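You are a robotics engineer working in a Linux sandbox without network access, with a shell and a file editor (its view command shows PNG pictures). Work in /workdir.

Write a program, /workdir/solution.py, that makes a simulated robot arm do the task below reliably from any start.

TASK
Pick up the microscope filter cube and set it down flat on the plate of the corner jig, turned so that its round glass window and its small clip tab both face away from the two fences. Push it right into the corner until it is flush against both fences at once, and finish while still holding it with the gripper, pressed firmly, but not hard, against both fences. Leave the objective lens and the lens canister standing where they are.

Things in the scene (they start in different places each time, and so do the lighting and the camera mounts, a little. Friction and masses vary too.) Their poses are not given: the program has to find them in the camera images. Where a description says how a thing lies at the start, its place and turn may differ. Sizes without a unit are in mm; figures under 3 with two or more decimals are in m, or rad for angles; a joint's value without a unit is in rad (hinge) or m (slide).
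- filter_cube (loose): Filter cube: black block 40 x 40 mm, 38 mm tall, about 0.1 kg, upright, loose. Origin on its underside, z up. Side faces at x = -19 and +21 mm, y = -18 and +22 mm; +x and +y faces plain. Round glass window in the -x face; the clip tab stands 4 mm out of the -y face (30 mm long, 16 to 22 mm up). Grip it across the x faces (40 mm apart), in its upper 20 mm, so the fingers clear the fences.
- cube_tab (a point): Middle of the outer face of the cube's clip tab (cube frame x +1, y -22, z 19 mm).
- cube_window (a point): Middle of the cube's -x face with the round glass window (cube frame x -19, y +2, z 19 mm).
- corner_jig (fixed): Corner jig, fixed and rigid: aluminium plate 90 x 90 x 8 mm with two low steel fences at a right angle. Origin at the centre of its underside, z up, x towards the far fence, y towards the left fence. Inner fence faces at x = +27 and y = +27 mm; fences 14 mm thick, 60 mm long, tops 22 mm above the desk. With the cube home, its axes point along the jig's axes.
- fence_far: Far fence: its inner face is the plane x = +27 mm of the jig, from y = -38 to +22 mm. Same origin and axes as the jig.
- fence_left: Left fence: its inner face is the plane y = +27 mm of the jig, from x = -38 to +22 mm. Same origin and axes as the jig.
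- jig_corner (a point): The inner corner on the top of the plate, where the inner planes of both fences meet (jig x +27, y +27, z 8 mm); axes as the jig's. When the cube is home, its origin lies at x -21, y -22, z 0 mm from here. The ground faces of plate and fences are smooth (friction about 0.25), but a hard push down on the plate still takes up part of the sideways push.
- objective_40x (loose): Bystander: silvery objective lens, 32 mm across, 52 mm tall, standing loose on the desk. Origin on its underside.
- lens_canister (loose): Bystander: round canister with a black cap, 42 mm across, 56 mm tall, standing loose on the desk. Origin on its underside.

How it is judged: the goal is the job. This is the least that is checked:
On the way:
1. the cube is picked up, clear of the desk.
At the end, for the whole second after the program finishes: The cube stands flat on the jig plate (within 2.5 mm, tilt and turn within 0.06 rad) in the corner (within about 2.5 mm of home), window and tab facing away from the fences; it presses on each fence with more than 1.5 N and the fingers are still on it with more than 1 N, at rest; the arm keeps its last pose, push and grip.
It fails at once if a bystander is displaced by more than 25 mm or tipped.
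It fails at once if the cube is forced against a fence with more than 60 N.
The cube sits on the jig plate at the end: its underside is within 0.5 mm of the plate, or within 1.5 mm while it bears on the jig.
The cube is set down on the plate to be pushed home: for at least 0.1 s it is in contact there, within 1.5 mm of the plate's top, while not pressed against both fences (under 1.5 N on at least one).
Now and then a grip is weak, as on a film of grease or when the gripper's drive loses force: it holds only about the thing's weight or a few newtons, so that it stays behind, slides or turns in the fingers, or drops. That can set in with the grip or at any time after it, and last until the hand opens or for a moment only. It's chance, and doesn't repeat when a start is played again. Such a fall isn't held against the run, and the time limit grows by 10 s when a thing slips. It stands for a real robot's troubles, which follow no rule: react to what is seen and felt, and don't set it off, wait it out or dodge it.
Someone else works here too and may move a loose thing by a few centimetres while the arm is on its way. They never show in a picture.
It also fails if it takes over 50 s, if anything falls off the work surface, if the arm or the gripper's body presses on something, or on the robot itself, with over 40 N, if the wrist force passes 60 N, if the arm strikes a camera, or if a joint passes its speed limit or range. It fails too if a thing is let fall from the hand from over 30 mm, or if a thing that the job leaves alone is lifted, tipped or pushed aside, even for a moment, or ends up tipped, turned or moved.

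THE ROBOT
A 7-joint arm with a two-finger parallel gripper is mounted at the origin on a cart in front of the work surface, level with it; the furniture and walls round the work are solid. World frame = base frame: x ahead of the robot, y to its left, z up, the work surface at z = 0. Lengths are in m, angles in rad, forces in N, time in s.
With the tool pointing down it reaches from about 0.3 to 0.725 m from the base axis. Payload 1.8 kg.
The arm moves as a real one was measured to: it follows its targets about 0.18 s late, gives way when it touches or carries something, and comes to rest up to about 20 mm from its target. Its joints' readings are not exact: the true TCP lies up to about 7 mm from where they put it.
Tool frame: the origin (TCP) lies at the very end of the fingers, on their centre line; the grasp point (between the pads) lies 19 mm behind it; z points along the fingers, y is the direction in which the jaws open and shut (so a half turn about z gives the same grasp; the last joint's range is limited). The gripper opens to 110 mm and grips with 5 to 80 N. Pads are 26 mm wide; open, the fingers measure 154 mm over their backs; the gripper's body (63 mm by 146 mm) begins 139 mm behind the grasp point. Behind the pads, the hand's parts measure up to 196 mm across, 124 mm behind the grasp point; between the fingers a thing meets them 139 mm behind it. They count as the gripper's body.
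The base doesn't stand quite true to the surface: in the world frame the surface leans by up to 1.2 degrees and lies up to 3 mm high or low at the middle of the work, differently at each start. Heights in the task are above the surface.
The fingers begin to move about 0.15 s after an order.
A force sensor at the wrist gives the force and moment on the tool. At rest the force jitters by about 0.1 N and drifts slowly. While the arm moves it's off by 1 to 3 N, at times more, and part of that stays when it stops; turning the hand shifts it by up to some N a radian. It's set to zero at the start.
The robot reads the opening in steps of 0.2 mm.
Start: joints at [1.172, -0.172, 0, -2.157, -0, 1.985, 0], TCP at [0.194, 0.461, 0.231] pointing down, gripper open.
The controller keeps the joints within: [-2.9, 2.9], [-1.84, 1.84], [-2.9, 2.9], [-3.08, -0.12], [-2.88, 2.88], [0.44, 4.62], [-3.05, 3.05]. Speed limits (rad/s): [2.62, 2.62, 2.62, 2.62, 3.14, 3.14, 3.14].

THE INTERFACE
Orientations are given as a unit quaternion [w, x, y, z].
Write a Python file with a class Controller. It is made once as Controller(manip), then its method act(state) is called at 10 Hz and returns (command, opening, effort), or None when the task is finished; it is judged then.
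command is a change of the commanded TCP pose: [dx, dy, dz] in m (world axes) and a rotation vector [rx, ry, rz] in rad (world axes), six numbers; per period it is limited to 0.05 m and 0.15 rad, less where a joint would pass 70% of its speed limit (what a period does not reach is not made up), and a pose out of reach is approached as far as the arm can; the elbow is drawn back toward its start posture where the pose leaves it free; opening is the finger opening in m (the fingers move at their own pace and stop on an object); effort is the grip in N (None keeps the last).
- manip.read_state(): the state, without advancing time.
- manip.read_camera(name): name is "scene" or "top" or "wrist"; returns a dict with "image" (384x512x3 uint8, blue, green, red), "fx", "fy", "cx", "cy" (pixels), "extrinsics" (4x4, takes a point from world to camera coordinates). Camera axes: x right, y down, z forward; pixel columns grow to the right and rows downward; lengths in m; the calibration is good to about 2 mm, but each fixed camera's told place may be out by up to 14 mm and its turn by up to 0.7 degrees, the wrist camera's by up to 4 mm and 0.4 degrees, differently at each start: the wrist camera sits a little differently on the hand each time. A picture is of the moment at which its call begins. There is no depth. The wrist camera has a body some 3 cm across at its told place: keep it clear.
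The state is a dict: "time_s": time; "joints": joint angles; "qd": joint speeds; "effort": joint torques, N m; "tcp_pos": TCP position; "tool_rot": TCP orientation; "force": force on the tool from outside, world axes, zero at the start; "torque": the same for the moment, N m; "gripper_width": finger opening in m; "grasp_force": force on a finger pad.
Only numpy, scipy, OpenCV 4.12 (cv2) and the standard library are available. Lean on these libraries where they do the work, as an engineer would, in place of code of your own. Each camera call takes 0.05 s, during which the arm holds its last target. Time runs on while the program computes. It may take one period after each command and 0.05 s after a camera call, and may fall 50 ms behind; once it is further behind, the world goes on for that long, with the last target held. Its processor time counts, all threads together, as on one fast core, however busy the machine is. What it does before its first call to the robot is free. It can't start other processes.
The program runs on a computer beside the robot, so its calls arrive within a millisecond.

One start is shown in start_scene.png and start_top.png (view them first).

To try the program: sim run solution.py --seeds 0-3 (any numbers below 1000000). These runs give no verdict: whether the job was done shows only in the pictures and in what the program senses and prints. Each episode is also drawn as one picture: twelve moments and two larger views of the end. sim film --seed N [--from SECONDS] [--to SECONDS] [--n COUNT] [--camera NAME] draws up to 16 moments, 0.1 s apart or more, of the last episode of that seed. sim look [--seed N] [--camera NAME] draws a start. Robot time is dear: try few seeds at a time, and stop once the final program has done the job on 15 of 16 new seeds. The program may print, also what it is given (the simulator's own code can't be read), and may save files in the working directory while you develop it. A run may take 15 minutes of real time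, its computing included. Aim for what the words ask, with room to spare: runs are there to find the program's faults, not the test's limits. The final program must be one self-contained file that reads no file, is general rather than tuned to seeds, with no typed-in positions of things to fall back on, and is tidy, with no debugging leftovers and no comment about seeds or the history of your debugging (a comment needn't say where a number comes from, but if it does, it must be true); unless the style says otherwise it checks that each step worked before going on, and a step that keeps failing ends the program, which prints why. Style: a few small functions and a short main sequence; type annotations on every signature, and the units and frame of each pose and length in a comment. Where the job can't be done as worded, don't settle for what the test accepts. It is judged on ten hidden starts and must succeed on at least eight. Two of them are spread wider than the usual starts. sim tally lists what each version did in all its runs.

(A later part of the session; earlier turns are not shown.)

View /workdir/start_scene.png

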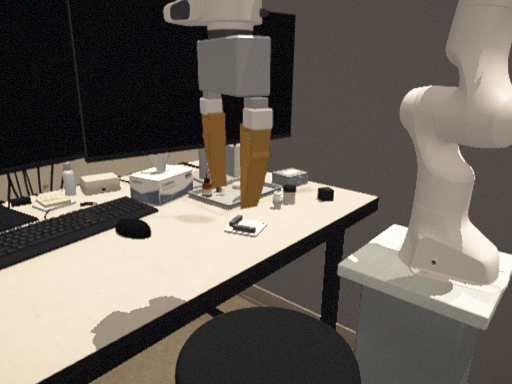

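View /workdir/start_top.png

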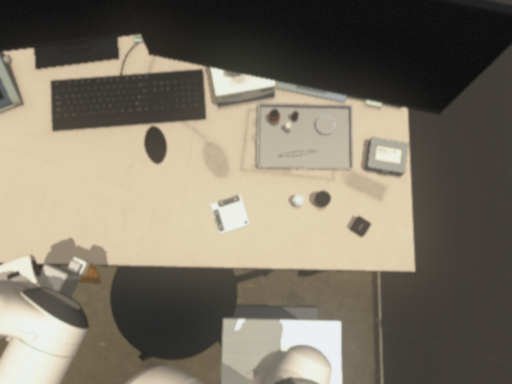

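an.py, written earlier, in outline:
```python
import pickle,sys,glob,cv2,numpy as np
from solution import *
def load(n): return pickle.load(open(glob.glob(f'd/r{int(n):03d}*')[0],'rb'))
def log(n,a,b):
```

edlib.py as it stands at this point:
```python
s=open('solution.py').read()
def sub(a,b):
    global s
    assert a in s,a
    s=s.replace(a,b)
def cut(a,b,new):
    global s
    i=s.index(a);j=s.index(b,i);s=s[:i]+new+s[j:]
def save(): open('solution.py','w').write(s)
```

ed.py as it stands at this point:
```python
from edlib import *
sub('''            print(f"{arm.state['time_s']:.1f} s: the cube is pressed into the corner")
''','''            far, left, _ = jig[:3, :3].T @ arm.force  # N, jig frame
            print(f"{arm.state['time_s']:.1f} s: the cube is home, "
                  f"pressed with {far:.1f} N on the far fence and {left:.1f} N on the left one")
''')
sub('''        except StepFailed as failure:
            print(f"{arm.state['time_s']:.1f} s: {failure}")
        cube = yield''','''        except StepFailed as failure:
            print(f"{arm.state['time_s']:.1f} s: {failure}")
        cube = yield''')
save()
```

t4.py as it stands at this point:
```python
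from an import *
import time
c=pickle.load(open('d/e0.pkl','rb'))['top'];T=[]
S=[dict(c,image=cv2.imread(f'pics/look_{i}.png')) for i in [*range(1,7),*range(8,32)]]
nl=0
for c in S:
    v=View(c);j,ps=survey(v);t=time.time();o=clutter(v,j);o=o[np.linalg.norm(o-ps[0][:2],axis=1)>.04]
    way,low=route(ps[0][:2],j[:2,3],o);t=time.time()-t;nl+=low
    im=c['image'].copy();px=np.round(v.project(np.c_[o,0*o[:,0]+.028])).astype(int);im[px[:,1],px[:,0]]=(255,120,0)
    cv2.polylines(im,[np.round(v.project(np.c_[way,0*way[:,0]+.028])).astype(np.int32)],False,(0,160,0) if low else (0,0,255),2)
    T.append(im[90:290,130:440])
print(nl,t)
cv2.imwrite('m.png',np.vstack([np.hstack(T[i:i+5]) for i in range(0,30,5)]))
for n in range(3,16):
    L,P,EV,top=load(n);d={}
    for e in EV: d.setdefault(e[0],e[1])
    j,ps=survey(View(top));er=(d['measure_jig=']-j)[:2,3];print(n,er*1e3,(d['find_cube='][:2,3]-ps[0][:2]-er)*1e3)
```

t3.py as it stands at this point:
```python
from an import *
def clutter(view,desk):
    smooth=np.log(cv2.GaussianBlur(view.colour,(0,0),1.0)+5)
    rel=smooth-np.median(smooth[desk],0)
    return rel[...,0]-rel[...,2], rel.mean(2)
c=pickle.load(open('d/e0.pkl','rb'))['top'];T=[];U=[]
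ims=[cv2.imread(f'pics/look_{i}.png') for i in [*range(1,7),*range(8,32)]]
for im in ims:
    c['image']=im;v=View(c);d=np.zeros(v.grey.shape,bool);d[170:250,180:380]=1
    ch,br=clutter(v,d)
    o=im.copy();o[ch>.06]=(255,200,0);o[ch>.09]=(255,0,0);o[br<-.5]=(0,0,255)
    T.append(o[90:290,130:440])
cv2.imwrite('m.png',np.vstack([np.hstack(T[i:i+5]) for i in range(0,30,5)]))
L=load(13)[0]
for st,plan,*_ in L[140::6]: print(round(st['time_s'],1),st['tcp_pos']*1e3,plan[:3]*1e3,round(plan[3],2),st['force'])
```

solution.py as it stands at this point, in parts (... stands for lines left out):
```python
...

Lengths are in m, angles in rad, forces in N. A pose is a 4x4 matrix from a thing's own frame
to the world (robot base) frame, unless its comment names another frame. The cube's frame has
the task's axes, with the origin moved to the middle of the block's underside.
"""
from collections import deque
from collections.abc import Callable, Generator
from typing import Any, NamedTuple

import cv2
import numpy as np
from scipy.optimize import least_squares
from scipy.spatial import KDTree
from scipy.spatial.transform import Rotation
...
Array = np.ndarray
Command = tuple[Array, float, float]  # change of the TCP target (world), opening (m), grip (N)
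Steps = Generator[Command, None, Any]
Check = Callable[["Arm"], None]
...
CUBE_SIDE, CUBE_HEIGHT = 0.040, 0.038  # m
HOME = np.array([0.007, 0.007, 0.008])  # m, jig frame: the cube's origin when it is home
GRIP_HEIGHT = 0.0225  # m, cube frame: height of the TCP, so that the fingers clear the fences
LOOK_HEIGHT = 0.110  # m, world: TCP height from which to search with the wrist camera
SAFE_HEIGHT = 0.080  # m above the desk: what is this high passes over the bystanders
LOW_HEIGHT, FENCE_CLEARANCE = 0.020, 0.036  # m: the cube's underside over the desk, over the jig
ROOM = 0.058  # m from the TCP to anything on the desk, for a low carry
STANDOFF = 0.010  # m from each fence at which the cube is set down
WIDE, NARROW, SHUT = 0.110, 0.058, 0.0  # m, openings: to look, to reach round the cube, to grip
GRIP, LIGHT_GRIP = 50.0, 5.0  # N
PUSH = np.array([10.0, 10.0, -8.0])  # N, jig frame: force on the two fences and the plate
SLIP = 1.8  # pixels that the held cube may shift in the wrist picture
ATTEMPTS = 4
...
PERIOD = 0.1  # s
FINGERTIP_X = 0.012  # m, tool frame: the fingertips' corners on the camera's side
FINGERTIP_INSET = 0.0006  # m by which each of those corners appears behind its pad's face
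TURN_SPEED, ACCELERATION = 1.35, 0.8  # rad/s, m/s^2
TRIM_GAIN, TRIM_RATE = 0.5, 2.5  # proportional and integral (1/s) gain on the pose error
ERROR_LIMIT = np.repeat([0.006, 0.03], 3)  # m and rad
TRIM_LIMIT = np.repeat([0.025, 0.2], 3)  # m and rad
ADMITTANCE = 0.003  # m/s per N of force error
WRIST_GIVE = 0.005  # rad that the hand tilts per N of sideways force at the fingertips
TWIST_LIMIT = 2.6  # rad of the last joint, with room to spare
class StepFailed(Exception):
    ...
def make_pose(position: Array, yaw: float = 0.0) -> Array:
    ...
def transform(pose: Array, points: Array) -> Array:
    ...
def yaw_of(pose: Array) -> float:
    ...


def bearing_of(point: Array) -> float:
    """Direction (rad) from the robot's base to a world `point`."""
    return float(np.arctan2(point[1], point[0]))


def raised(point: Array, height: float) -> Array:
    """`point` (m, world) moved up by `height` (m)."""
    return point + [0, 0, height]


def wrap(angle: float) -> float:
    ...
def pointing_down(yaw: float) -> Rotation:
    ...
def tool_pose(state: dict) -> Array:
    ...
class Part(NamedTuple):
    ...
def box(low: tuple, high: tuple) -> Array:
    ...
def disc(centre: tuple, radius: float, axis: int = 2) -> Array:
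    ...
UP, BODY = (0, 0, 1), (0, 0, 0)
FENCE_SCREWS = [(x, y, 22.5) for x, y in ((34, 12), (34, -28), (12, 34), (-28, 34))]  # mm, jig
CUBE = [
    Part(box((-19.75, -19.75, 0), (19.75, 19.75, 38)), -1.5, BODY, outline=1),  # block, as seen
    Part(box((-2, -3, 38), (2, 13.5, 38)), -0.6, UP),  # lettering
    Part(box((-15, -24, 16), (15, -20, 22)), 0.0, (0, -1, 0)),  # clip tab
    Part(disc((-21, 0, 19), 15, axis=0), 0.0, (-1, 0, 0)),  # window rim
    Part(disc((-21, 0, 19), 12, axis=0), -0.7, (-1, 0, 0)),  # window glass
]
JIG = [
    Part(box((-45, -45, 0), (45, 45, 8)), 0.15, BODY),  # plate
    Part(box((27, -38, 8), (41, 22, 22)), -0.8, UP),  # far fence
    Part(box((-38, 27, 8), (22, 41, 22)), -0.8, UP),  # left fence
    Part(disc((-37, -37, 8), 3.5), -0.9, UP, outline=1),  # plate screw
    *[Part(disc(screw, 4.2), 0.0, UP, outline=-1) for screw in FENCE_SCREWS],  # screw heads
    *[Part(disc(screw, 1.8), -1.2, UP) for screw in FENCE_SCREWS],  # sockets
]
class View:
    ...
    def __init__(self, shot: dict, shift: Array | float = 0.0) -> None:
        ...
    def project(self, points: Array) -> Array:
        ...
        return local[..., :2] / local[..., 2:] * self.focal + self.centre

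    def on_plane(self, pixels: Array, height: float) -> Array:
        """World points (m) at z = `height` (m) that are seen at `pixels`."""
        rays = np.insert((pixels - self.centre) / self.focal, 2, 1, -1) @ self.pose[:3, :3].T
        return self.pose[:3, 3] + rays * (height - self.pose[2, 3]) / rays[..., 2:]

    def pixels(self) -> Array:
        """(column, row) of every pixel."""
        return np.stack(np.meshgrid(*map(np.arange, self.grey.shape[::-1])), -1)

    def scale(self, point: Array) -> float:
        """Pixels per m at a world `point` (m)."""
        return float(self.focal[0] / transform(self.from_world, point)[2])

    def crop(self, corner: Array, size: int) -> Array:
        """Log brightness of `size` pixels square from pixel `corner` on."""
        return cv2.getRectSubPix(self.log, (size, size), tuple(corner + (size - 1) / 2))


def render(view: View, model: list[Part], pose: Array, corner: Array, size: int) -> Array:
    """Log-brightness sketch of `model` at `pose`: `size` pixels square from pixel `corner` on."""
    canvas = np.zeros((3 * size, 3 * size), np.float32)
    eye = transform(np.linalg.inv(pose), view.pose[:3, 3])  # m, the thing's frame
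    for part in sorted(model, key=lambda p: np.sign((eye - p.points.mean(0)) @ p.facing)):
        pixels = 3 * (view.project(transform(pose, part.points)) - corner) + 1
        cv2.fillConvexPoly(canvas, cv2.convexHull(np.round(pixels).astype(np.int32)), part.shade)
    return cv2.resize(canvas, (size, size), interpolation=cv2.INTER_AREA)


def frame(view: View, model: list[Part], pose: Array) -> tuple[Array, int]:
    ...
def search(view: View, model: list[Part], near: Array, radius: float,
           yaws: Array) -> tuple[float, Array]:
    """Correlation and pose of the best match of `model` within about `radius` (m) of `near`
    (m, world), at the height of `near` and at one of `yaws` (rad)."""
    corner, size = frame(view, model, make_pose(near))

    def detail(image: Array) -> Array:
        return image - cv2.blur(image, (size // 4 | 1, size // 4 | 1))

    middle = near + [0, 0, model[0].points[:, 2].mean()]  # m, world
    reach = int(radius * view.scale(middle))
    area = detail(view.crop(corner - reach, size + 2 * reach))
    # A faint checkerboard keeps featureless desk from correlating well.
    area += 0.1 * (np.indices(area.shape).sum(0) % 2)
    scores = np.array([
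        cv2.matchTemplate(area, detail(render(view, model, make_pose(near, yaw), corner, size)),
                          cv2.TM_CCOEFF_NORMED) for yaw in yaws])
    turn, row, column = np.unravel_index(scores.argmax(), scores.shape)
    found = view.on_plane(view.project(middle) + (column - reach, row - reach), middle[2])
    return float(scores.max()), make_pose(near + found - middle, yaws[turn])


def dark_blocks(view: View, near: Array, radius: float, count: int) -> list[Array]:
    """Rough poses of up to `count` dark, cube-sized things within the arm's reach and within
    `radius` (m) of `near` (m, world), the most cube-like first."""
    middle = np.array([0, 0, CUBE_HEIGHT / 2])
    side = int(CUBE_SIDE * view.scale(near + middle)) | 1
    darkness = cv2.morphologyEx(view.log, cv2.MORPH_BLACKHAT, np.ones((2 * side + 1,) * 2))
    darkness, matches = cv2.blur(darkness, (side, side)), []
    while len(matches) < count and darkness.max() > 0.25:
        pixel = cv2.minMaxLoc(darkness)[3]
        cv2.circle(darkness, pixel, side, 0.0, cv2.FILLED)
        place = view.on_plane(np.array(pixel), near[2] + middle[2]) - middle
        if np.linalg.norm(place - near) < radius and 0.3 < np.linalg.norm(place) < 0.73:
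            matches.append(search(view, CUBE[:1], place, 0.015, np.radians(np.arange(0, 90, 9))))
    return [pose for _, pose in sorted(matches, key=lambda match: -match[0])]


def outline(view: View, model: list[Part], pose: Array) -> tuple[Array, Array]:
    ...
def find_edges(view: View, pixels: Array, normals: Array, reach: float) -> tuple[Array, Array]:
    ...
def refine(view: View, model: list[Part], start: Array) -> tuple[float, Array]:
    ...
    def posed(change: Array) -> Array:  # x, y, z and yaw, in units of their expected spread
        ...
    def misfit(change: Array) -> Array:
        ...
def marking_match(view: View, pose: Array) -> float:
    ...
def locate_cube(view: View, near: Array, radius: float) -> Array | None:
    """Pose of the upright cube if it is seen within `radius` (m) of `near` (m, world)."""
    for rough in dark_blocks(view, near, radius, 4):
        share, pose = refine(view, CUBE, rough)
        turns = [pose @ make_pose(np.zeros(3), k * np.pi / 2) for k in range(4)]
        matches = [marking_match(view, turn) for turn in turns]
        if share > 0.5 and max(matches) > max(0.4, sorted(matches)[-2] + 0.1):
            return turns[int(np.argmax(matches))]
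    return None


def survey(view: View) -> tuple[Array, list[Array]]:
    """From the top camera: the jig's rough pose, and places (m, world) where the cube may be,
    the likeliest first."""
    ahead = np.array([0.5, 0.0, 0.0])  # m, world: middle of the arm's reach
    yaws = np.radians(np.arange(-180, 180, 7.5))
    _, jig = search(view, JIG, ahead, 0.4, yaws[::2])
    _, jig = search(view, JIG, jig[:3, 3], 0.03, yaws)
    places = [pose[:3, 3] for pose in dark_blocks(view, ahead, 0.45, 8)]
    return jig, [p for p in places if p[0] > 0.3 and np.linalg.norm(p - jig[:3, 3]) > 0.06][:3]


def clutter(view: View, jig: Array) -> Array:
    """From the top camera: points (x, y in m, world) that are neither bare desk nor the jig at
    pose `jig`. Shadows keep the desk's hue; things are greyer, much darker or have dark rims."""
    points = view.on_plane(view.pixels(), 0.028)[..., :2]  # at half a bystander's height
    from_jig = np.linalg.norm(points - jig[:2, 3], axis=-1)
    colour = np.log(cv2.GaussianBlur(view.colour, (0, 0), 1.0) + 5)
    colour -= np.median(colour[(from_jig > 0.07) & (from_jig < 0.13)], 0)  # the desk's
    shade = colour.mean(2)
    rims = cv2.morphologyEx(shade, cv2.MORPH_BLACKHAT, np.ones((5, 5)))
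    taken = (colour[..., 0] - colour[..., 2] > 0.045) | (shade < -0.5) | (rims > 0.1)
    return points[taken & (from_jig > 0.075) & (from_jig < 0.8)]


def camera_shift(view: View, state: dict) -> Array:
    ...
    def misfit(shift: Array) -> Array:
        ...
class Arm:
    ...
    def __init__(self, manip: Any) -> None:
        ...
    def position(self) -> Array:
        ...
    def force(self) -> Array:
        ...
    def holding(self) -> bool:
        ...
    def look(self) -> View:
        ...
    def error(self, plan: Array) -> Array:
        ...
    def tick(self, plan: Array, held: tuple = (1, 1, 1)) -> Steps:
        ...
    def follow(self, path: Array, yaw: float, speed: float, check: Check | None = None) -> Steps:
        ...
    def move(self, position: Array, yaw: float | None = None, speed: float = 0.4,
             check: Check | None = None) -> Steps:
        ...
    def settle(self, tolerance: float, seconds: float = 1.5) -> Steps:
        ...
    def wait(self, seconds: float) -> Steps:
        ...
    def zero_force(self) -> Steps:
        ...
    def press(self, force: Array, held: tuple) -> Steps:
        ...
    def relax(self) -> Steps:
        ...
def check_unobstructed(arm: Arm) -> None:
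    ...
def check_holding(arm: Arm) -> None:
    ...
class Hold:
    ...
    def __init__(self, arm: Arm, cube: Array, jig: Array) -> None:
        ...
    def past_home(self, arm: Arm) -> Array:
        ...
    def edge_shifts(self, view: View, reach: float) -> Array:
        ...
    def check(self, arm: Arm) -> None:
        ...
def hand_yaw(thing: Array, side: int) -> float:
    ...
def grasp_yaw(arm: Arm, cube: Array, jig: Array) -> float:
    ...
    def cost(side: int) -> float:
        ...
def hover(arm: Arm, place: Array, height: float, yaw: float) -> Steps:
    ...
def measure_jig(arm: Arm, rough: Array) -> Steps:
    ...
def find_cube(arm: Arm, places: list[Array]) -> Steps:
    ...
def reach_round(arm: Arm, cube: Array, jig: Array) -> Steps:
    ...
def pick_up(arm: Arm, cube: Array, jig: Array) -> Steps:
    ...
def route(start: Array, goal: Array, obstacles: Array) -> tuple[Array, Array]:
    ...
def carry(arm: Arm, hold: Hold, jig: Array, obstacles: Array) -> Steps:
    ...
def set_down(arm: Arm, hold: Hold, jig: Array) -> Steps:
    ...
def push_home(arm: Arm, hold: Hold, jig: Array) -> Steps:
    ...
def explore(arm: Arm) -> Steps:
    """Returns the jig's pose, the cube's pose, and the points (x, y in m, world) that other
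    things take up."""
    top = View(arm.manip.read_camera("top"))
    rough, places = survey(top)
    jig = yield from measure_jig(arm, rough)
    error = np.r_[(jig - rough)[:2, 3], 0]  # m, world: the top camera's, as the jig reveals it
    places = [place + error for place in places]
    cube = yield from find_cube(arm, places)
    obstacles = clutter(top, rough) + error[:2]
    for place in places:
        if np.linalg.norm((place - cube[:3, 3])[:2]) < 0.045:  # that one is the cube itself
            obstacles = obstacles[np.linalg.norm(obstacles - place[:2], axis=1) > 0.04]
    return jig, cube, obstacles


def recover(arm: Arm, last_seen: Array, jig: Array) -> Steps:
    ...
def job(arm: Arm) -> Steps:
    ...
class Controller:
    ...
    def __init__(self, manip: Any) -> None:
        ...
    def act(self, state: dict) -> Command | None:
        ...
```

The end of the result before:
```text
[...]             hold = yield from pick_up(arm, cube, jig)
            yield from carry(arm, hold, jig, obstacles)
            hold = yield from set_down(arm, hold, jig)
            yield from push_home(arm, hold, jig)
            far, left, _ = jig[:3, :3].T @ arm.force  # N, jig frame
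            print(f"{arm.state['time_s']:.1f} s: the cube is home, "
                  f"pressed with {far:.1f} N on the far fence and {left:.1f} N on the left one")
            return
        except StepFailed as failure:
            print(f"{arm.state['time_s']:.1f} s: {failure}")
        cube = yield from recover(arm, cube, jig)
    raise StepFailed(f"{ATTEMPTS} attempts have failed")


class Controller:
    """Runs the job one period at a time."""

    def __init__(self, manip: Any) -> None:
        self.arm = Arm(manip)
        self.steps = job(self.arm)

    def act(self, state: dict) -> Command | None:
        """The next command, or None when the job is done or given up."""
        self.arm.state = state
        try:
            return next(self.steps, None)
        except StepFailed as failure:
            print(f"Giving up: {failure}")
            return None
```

```bash
cd /workdir; sed -i 's/search(view, JIG, ahead, 0.4, yaws\[::2\])/search(view, JIG, ahead, 0.48, yaws[::2])/; s/dark_blocks(view, ahead, 0.45, 8)/dark_blocks(view, ahead, 0.48, 8)/; s/    """Returns the jig.s pose, the cube.s pose, and the points/    """Return the jig'"'"'s pose, the cube'"'"'s pose, and the points/' solution.py
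cat > t6.py <<'E'
from an import *
import solution
np.set_printoptions(precision=2)
c=pickle.load(open('d/e0.pkl','rb'))['top']
S=[dict(c,image=cv2.imread(f'pics/look_{i}.png')) for i in [*range(1,7),*range(8,32)]]+[load(n)[3] for n in range(22)]
R=[]
for c in S:
    v=View(c);y=np.radians(np.arange(-180,180,15));s,j=search(v,JIG,np.array([.5,0,0]),.48,y)
    u,w=v.project(j[:3,3]).astype(int);v.log[w-22:w+22,u-22:u+22]=np.median(v.log[w-30:w+30,u-30:u+30]);R.append((s,search(v,JIG,np.array([.5,0,0]),.48,y)[0],*j[:2,3]))
R=np.array(R);print('jig best/second',R.min(0),R.max(0),(R[:,0]-R[:,1]).min())
M=[]
for n in range(3,22):
    L,P,EV,top=load(n)
    for e in EV:
        if e[0]=='refine=' and e[1][1] and e[1][3]>.5:
            i,_,_,sh,q=e[1];v=View(P[i][1],P[i][2]);m=sorted(marking_match(v,q@make_pose(np.zeros(3),k*np.pi/2)) for k in range(4));M.append((n,P[i][0]['time_s'],sh,m[-1],m[-2]))
M=np.array(M);print(len(M));print(M[np.argsort(M[:,3]-M[:,4])][:22])
E
python3 t6.py
```

```text
jig best/second [0.53 0.44 0.4  0.12] [0.75 0.53 0.64 0.32] 0.014560341835021973
101
[[14.   15.26  0.76  0.03  0.03]
 [15.   15.55  0.74  0.1   0.09]
 [14.   22.3   0.73  0.07  0.06]
 [16.   19.69  0.63 -0.02 -0.04]
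 [16.   21.04  0.69  0.05  0.02]
 [15.   22.97  0.71  0.12  0.09]
 [14.   21.15  0.79 -0.02 -0.06]
 [14.   14.16  0.76  0.05  0.01]
 [13.   23.56  0.68  0.17  0.12]
 [16.   16.88  0.62  0.01 -0.03]
 [14.   13.16  0.81  0.18  0.13]
 [13.   26.75  0.73 -0.01 -0.07]
 [13.   15.08  0.69  0.15  0.09]
 [16.   15.83  0.64  0.08  0.01]
 [15.   14.5   0.73  0.12  0.04]
 [ 6.    4.38  0.94  0.64  0.53]
 [12.    4.36  0.94  0.64  0.53]
 [17.   13.97  0.61  0.25  0.14]
 [13.   13.98  0.64  0.09 -0.07]
 [20.    6.17  0.87  0.53  0.35]
 [16.    6.03  0.89  0.53  0.34]
 [17.   42.69  0.79  0.64  0.45]]
```

```bash
cd /workdir; sed -i 's/sorted(matches)\[-2\] + 0.1)/sorted(matches)[-2] + 0.05)/' solution.py
cat > t7.py <<'E'
from an import *
import time
np.set_printoptions(precision=2)
c=pickle.load(open('d/e0.pkl','rb'))['top']
S=[dict(c,image=cv2.imread(f'pics/look_{i}.png')) for i in [*range(1,7),*range(8,32)]]+[load(n)[3] for n in range(22)]
R=[];y=np.radians(np.arange(-180,180,7.5))
for c in S:
    v=View(c);t=time.time();s,j=search(v,JIG,np.array([.5,0,0]),.48,y[::2]);t=time.time()-t;s1=search(v,JIG,j[:3,3],.03,y)[0]
    u,w=v.project(j[:3,3]).astype(int);m=np.zeros(v.log.shape,'u1');cv2.circle(m,(u,w),26,1,-1);v.log=cv2.inpaint(v.log*40,m,3,cv2.INPAINT_NS)/40
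    s2,k=search(v,JIG,np.array([.5,0,0]),.48,y[::2]);R.append((s,s1,s2,search(v,JIG,k[:3,3],.03,y)[0],*k[:2,3],t))
R=np.array(R);print(R[np.argsort(R[:,0]-R[:,2])][:20])
E
python3 t7.py
```

```text
[[ 0.54  0.65  0.53  0.5   0.12  0.14  0.05]
 [ 0.53  0.63  0.5   0.5   0.11  0.14  0.05]
 [ 0.54  0.56  0.48  0.48  0.15  0.13  0.05]
 [ 0.55  0.58  0.5   0.47  0.15  0.16  0.05]
 [ 0.56  0.7   0.5   0.51  0.12  0.13  0.06]
 [ 0.59  0.73  0.52  0.52  0.15  0.14  0.05]
 [ 0.55  0.7   0.48  0.49  0.13  0.17  0.05]
 [ 0.59  0.61  0.51  0.49  0.12  0.14  0.05]
 [ 0.58  0.72  0.51  0.48  0.16  0.16  0.05]
 [ 0.58  0.59  0.49  0.51  0.12  0.16  0.05]
 [ 0.6   0.67  0.51  0.5   0.16  0.17  0.05]
 [ 0.58  0.69  0.48  0.48  0.15  0.18  0.05]
 [ 0.58  0.69  0.49  0.49  0.14  0.14  0.06]
 [ 0.55  0.66  0.45  0.48  0.31 -0.08  0.05]
 [ 0.55  0.66  0.45  0.48  0.31 -0.08  0.05]
 [ 0.55  0.66  0.45  0.48  0.31 -0.08  0.05]
 [ 0.57  0.68  0.46  0.46  0.15  0.16  0.05]
 [ 0.62  0.71  0.51  0.49  0.12  0.15  0.05]
 [ 0.62  0.71  0.51  0.49  0.12  0.15  0.05]
 [ 0.58  0.69  0.47  0.52  0.16  0.17  0.06]]
```

```bash
cd /workdir; cat > ed.py <<'E'
from edlib import *
sub('''    turn, row, column = np.unravel_index(scores.argmax(), scores.shape)
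    found = view.on_plane(view.project(middle) + (column - reach, row - reach), middle[2])
    return float(scores.max()), make_pose(near + found - middle, yaws[turn])
''','''    pixels = view.project(middle) + pixel_grid(scores.shape[1:]) - reach
    places = near + view.on_plane(pixels, middle[2]) - middle  # m, world
    scores[:, ~within_reach(places)] = -1
    turn, row, column = np.unravel_index(scores.argmax(), scores.shape)
    return float(scores.max()), make_pose(places[row, column], yaws[turn])
''')
cut("    def pixels(self)","    def scale(","")
sub("view.pixels()","pixel_grid(view.grey.shape)")
sub("def render(",'''def pixel_grid(shape: tuple) -> Array:
    """(column, row) of every pixel of a picture of that `shape`."""
    return np.stack(np.meshgrid(np.arange(shape[1]), np.arange(shape[0])), -1)


def render(''')
sub("def raised(",'''def within_reach(points: Array) -> Array:
    """Whether world `points` (m) lie ahead of the robot's cart and within the arm's reach."""
    return (points[..., 0] > 0.3) & (np.linalg.norm(points[..., :2], axis=-1) < 0.75)


def raised(''')
sub("and 0.3 < np.linalg.norm(place) < 0.73:","and within_reach(place):")
sub("0.48, yaws[::2])","0.48, yaws)")
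sub("if p[0] > 0.3 and np","if np")
save()
E
python3 ed.py; sed -i 's/y\[::2\]/y/g; s/\[:20\]/[:8]/' t7.py; python3 t7.py; python3 t4.py | head -1; awk 'length>100' solution.py; sed -n '/^def survey/,/^def clutter/p' solution.py
```

```text
[[ 0.54  0.56  0.46  0.47  0.74 -0.02  0.12]
 [ 0.55  0.58  0.46  0.48  0.33 -0.31  0.18]
 [ 0.57  0.58  0.47  0.49  0.3  -0.06  0.12]
 [ 0.57  0.58  0.47  0.49  0.3  -0.06  0.13]
 [ 0.58  0.57  0.48  0.48  0.3  -0.05  0.12]
 [ 0.6   0.68  0.48  0.49  0.33 -0.05  0.12]
 [ 0.62  0.61  0.47  0.48  0.32 -0.33  0.12]
 [ 0.62  0.65  0.46  0.46  0.34 -0.04  0.12]]
    points = view.on_plane(pixel_grid(view.grey.shape), 0.028)[..., :2]  # at half a bystander's height
def survey(view: View) -> tuple[Array, list[Array]]:
    """From the top camera: the jig's rough pose, and places (m, world) where the cube may be,
    the likeliest first."""
    ahead = np.array([0.5, 0.0, 0.0])  # m, world: middle of the arm's reach
    yaws = np.radians(np.arange(-180, 180, 7.5))
    _, jig = search(view, JIG, ahead, 0.48, yaws)
    _, jig = search(view, JIG, jig[:3, 3], 0.03, yaws)
    places = [pose[:3, 3] for pose in dark_blocks(view, ahead, 0.48, 8)]
    return jig, [p for p in places if np.linalg.norm(p - jig[:3, 3]) > 0.06][:3]


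def clutter(view: View, jig: Array) -> Array:
Traceback (most recent call last):
  File "/workdir/t4.py", line 10, in <module>
    cv2.polylines(im,[np.round(v.project(np.c_[way,0*way[:,0]+.028])).astype(np.int32)],False,(0,160,0) if low else (0,0,255),2)
                                                                                                           ^^^
ValueError: The truth value of an empty array is ambiguous. Use `array.size > 0` to check that an array is not empty.
```

```bash
cd /workdir; cp solution.py s_bak.py; sed -i 's/\[:8\]/[:4]/' t7.py; sed -i 's/nl+=low/low=len(low)==0;nl+=low/' t4.py
for v in "cv2.GaussianBlur(image, (0, 0), 1.0) - cv2.blur(image, (size \/\/ 4 | 1,) * 2)" "cv2.GaussianBlur(image, (0, 0), 1.0) - cv2.blur(image, (size \/\/ 3 | 1,) * 2)" "cv2.GaussianBlur(image, (0, 0), 0.8) - cv2.blur(image, (size \/\/ 6 | 1,) * 2)"; do cp s_bak.py solution.py; sed -i "s/return image - cv2.blur(image, (size.*/return $v/" solution.py; echo $v; python3 t7.py; done
cp s_bak.py solution.py; sed -i "s/area += 0.1 \*/area += 0.03 */" solution.py; python3 t7.py; cp s_bak.py solution.py
```

```text
cv2.GaussianBlur(image, (0, 0), 1.0) - cv2.blur(image, (size \/\/ 4 | 1,) an.py chk.txt d dev.py e0.py e1.py ed.py edlib.py f1.txt f2.txt kin.py m.png m2.png mkdev.py one.txt pics rel.txt s_bak.py solution.py start_scene.png start_top.png t1.py t2.py t3.py t4.py t5.py t6.py t7.py touch.txt v1.py v2.py v3.py v4.py 2)
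[[ 0.59  0.61  0.52  0.54  0.74 -0.02  0.13]
 [ 0.59  0.61  0.52  0.53  0.33 -0.31  0.13]
 [ 0.64  0.65  0.54  0.55  0.3  -0.06  0.12]
 [ 0.64  0.65  0.54  0.55  0.3  -0.06  0.12]]
cv2.GaussianBlur(image, (0, 0), 1.0) - cv2.blur(image, (size \/\/ 3 | 1,) an.py chk.txt d dev.py e0.py e1.py ed.py edlib.py f1.txt f2.txt kin.py m.png m2.png mkdev.py one.txt pics rel.txt s_bak.py solution.py start_scene.png start_top.png t1.py t2.py t3.py t4.py t5.py t6.py t7.py touch.txt v1.py v2.py v3.py v4.py 2)
[[ 0.67  0.67  0.58  0.55  0.3  -0.05  0.12]
 [ 0.66  0.67  0.56  0.55  0.3  -0.07  0.13]
 [ 0.66  0.67  0.56  0.55  0.3  -0.07  0.14]
 [ 0.69  0.68  0.57  0.57  0.74 -0.02  0.12]]
cv2.GaussianBlur(image, (0, 0), 0.8) - cv2.blur(image, (size \/\/ 6 | 1,) an.py chk.txt d dev.py e0.py e1.py ed.py edlib.py f1.txt f2.txt kin.py m.png m2.png mkdev.py one.txt pics rel.txt s_bak.py solution.py start_scene.png start_top.png t1.py t2.py t3.py t4.py t5.py t6.py t7.py touch.txt v1.py v2.py v3.py v4.py 2)
[[ 0.51  0.55  0.46  0.48  0.33 -0.05  0.12]
 [ 0.48  0.46  0.4   0.41  0.74 -0.02  0.13]
 [ 0.55  0.58  0.45  0.47  0.32 -0.08  0.12]
 [ 0.55  0.58  0.45  0.47  0.32 -0.08  0.12]]
[[ 0.61  0.62  0.5   0.48  0.31 -0.33  0.12]
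 [ 0.61  0.62  0.5   0.48  0.31 -0.33  0.12]
 [ 0.62  0.65  0.5   0.53  0.33 -0.31  0.12]
 [ 0.61  0.63  0.49  0.51  0.74 -0.02  0.12]]
```

```bash
cd /workdir; cat > ed.py <<'E'
from edlib import *
sub('''    _, jig = search(view, JIG, ahead, 0.48, yaws)
''','''    level = copy(view)  # without wide dark areas, whose borders would resemble fences
    level.log = -cv2.morphologyEx(view.log, cv2.MORPH_BLACKHAT, np.ones((15, 15)))
    _, jig = search(level, JIG, ahead, 0.48, yaws)
''')
sub("from typing import","from copy import copy\nfrom typing import")
sub("    points = view.on_plane(pixel_grid(view.grey.shape), 0.028)[..., :2]  # at half a bystander's height\n","    # Each pixel is placed at half a bystander's height.\n    points = view.on_plane(pixel_grid(view.grey.shape), 0.028)[..., :2]\n")
save()
E
python3 ed.py; sed 's/v=View(c);t=/v=View(c);v.log=-cv2.morphologyEx(v.log,cv2.MORPH_BLACKHAT,np.ones((15,15)))+3;t=/' t7.py > t8.py; python3 t8.py; python3 t4.py
```

View /workdir/m.png

```text
[[ 0.54  0.56  0.48  0.48  0.74 -0.02  0.12]
 [ 0.51  0.52  0.43  0.45  0.31  0.14  0.12]
 [ 0.57  0.66  0.49  0.5   0.33 -0.06  0.12]
 [ 0.6   0.63  0.48  0.51  0.31 -0.08  0.12]]
21 0.08021020889282227
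3 [-6.2 -3.7] [ 18.8 -11.5]
4 [-5.1  1.6] [ 6.8 -5.9]
5 [ 19.1 -15.7] [-0.7 -4.7]
6 [ 6.6 11. ] [-14.2  16.4]
7 [ 8.7 -0.5] [ 3.4 -5.4]
8 [5.7 2.2] [-1.9 -2.3]
9 [19.1 -2.8] [ 0.1 -7. ]
10 [ 1.9 -1.3] [-2.9 -8.7]
11 [6.1 6.2] [9.9 8. ]
12 [ 6.6 11. ] [-14.3  16.3]
13 [ 6.6 -5.9] [ 1.5 -6.3]
14 [-7.9 -6.1] [-12.9 -10.3]
15 [27.6  0.3] [-8.1 -8.6]
```

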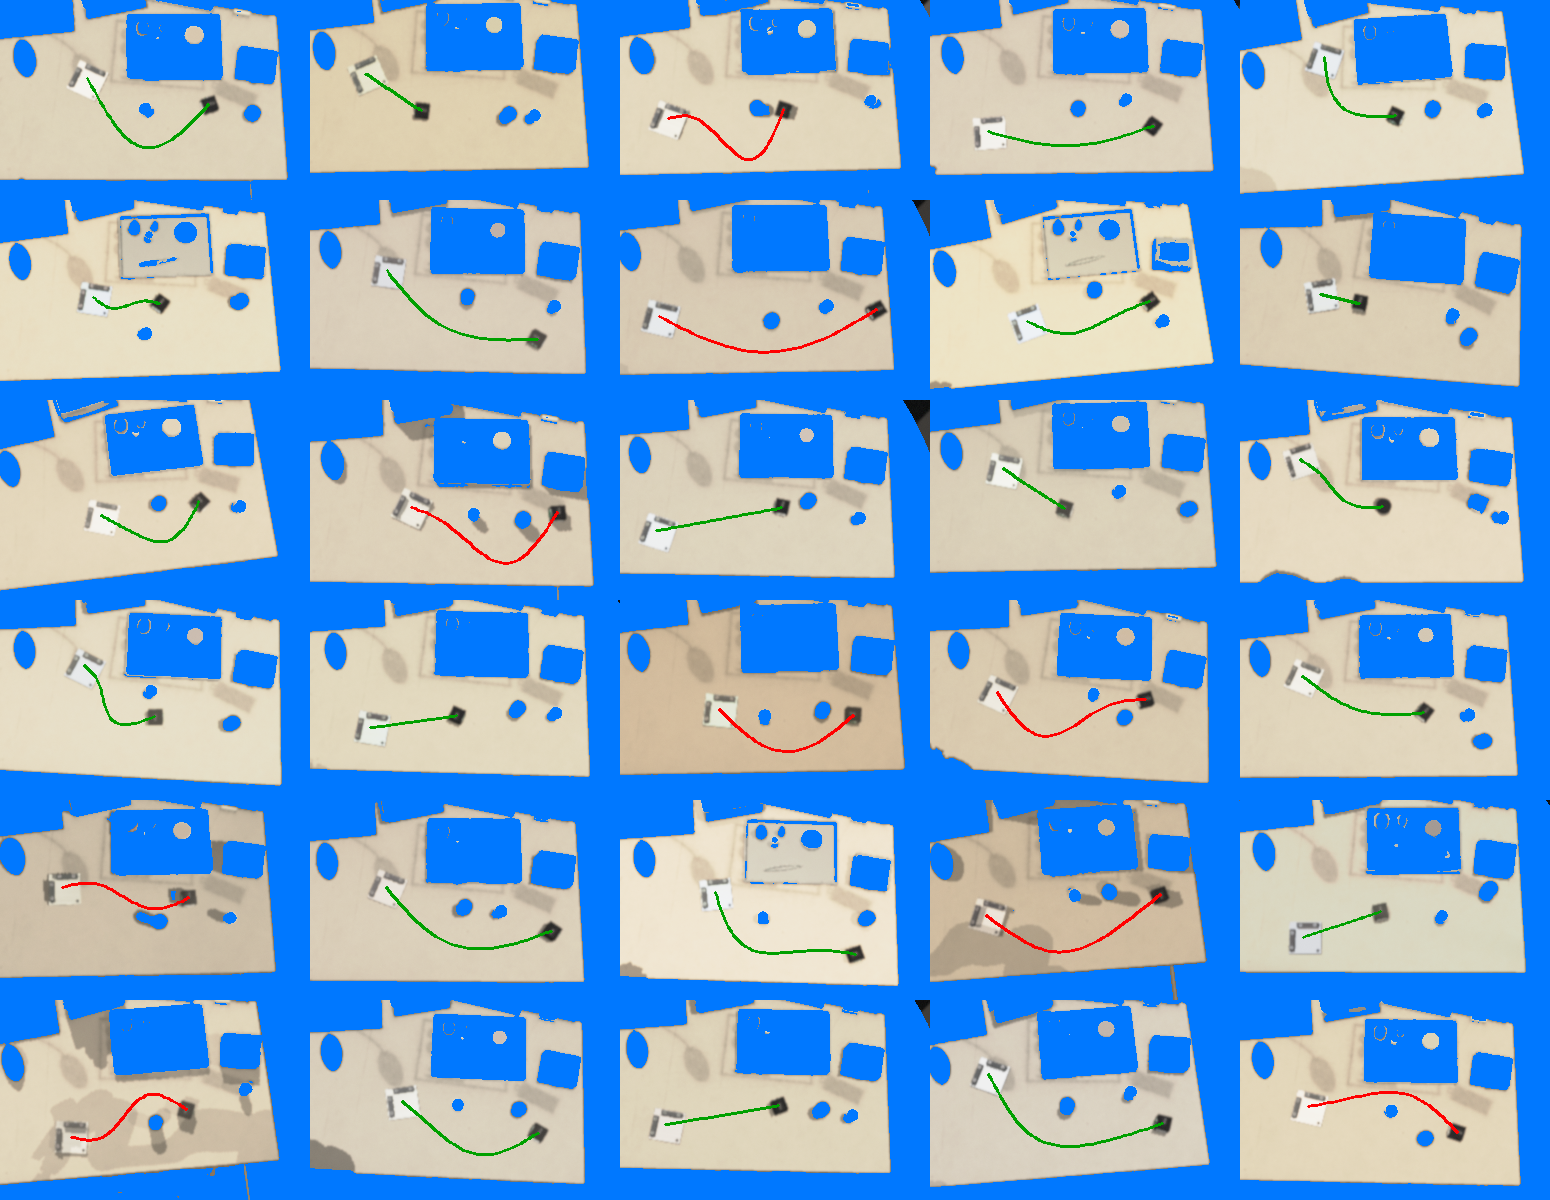

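```bash
cd /workdir; cat > ed.py <<'E'
from edlib import *
cut("    level = copy(view)","    _, jig = search(view, JIG, jig",'''    closed = cv2.morphologyEx(view.log, cv2.MORPH_CLOSE, np.ones((15, 15)))
    desk = copy(view)  # only thin dark things on light ground: borders would resemble fences
    desk.log = (view.log - closed) * (closed > np.percentile(closed, 85) - 0.5)
    _, jig = search(desk, JIG, ahead, 0.48, yaws)
''')
sub("< 0.75)","< 0.725)")
save()
E
python3 ed.py; sed 's/v=View(c);t=/v=View(c);cl=cv2.morphologyEx(v.log,cv2.MORPH_CLOSE,np.ones((15,15)));v.log=(v.log-cl)*(cl>np.percentile(cl,85)-.5)+3;t=/; s/\[:4\]/[:8]/' t7.py > t8.py; python3 t8.py; python3 t4.py | head -4
```

```text
[[ 0.61  0.63  0.5   0.47  0.65 -0.22  0.13]
 [ 0.61  0.62  0.48  0.47  0.6  -0.26  0.12]
 [ 0.51  0.52  0.37  0.36  0.62  0.08  0.13]
 [ 0.63  0.65  0.49  0.47  0.61 -0.25  0.13]
 [ 0.61  0.62  0.46  0.45  0.64 -0.27  0.13]
 [ 0.63  0.65  0.48  0.48  0.61 -0.25  0.13]
 [ 0.57  0.66  0.41  0.42  0.63 -0.26  0.12]
 [ 0.69  0.7   0.53  0.51  0.64 -0.25  0.12]]
21 0.06354212760925293
3 [-6.2 -3.7] [ 18.8 -11.5]
4 [-5.1  1.6] [ 6.8 -5.9]
5 [ 19.1 -15.7] [-0.7 -4.7]
```

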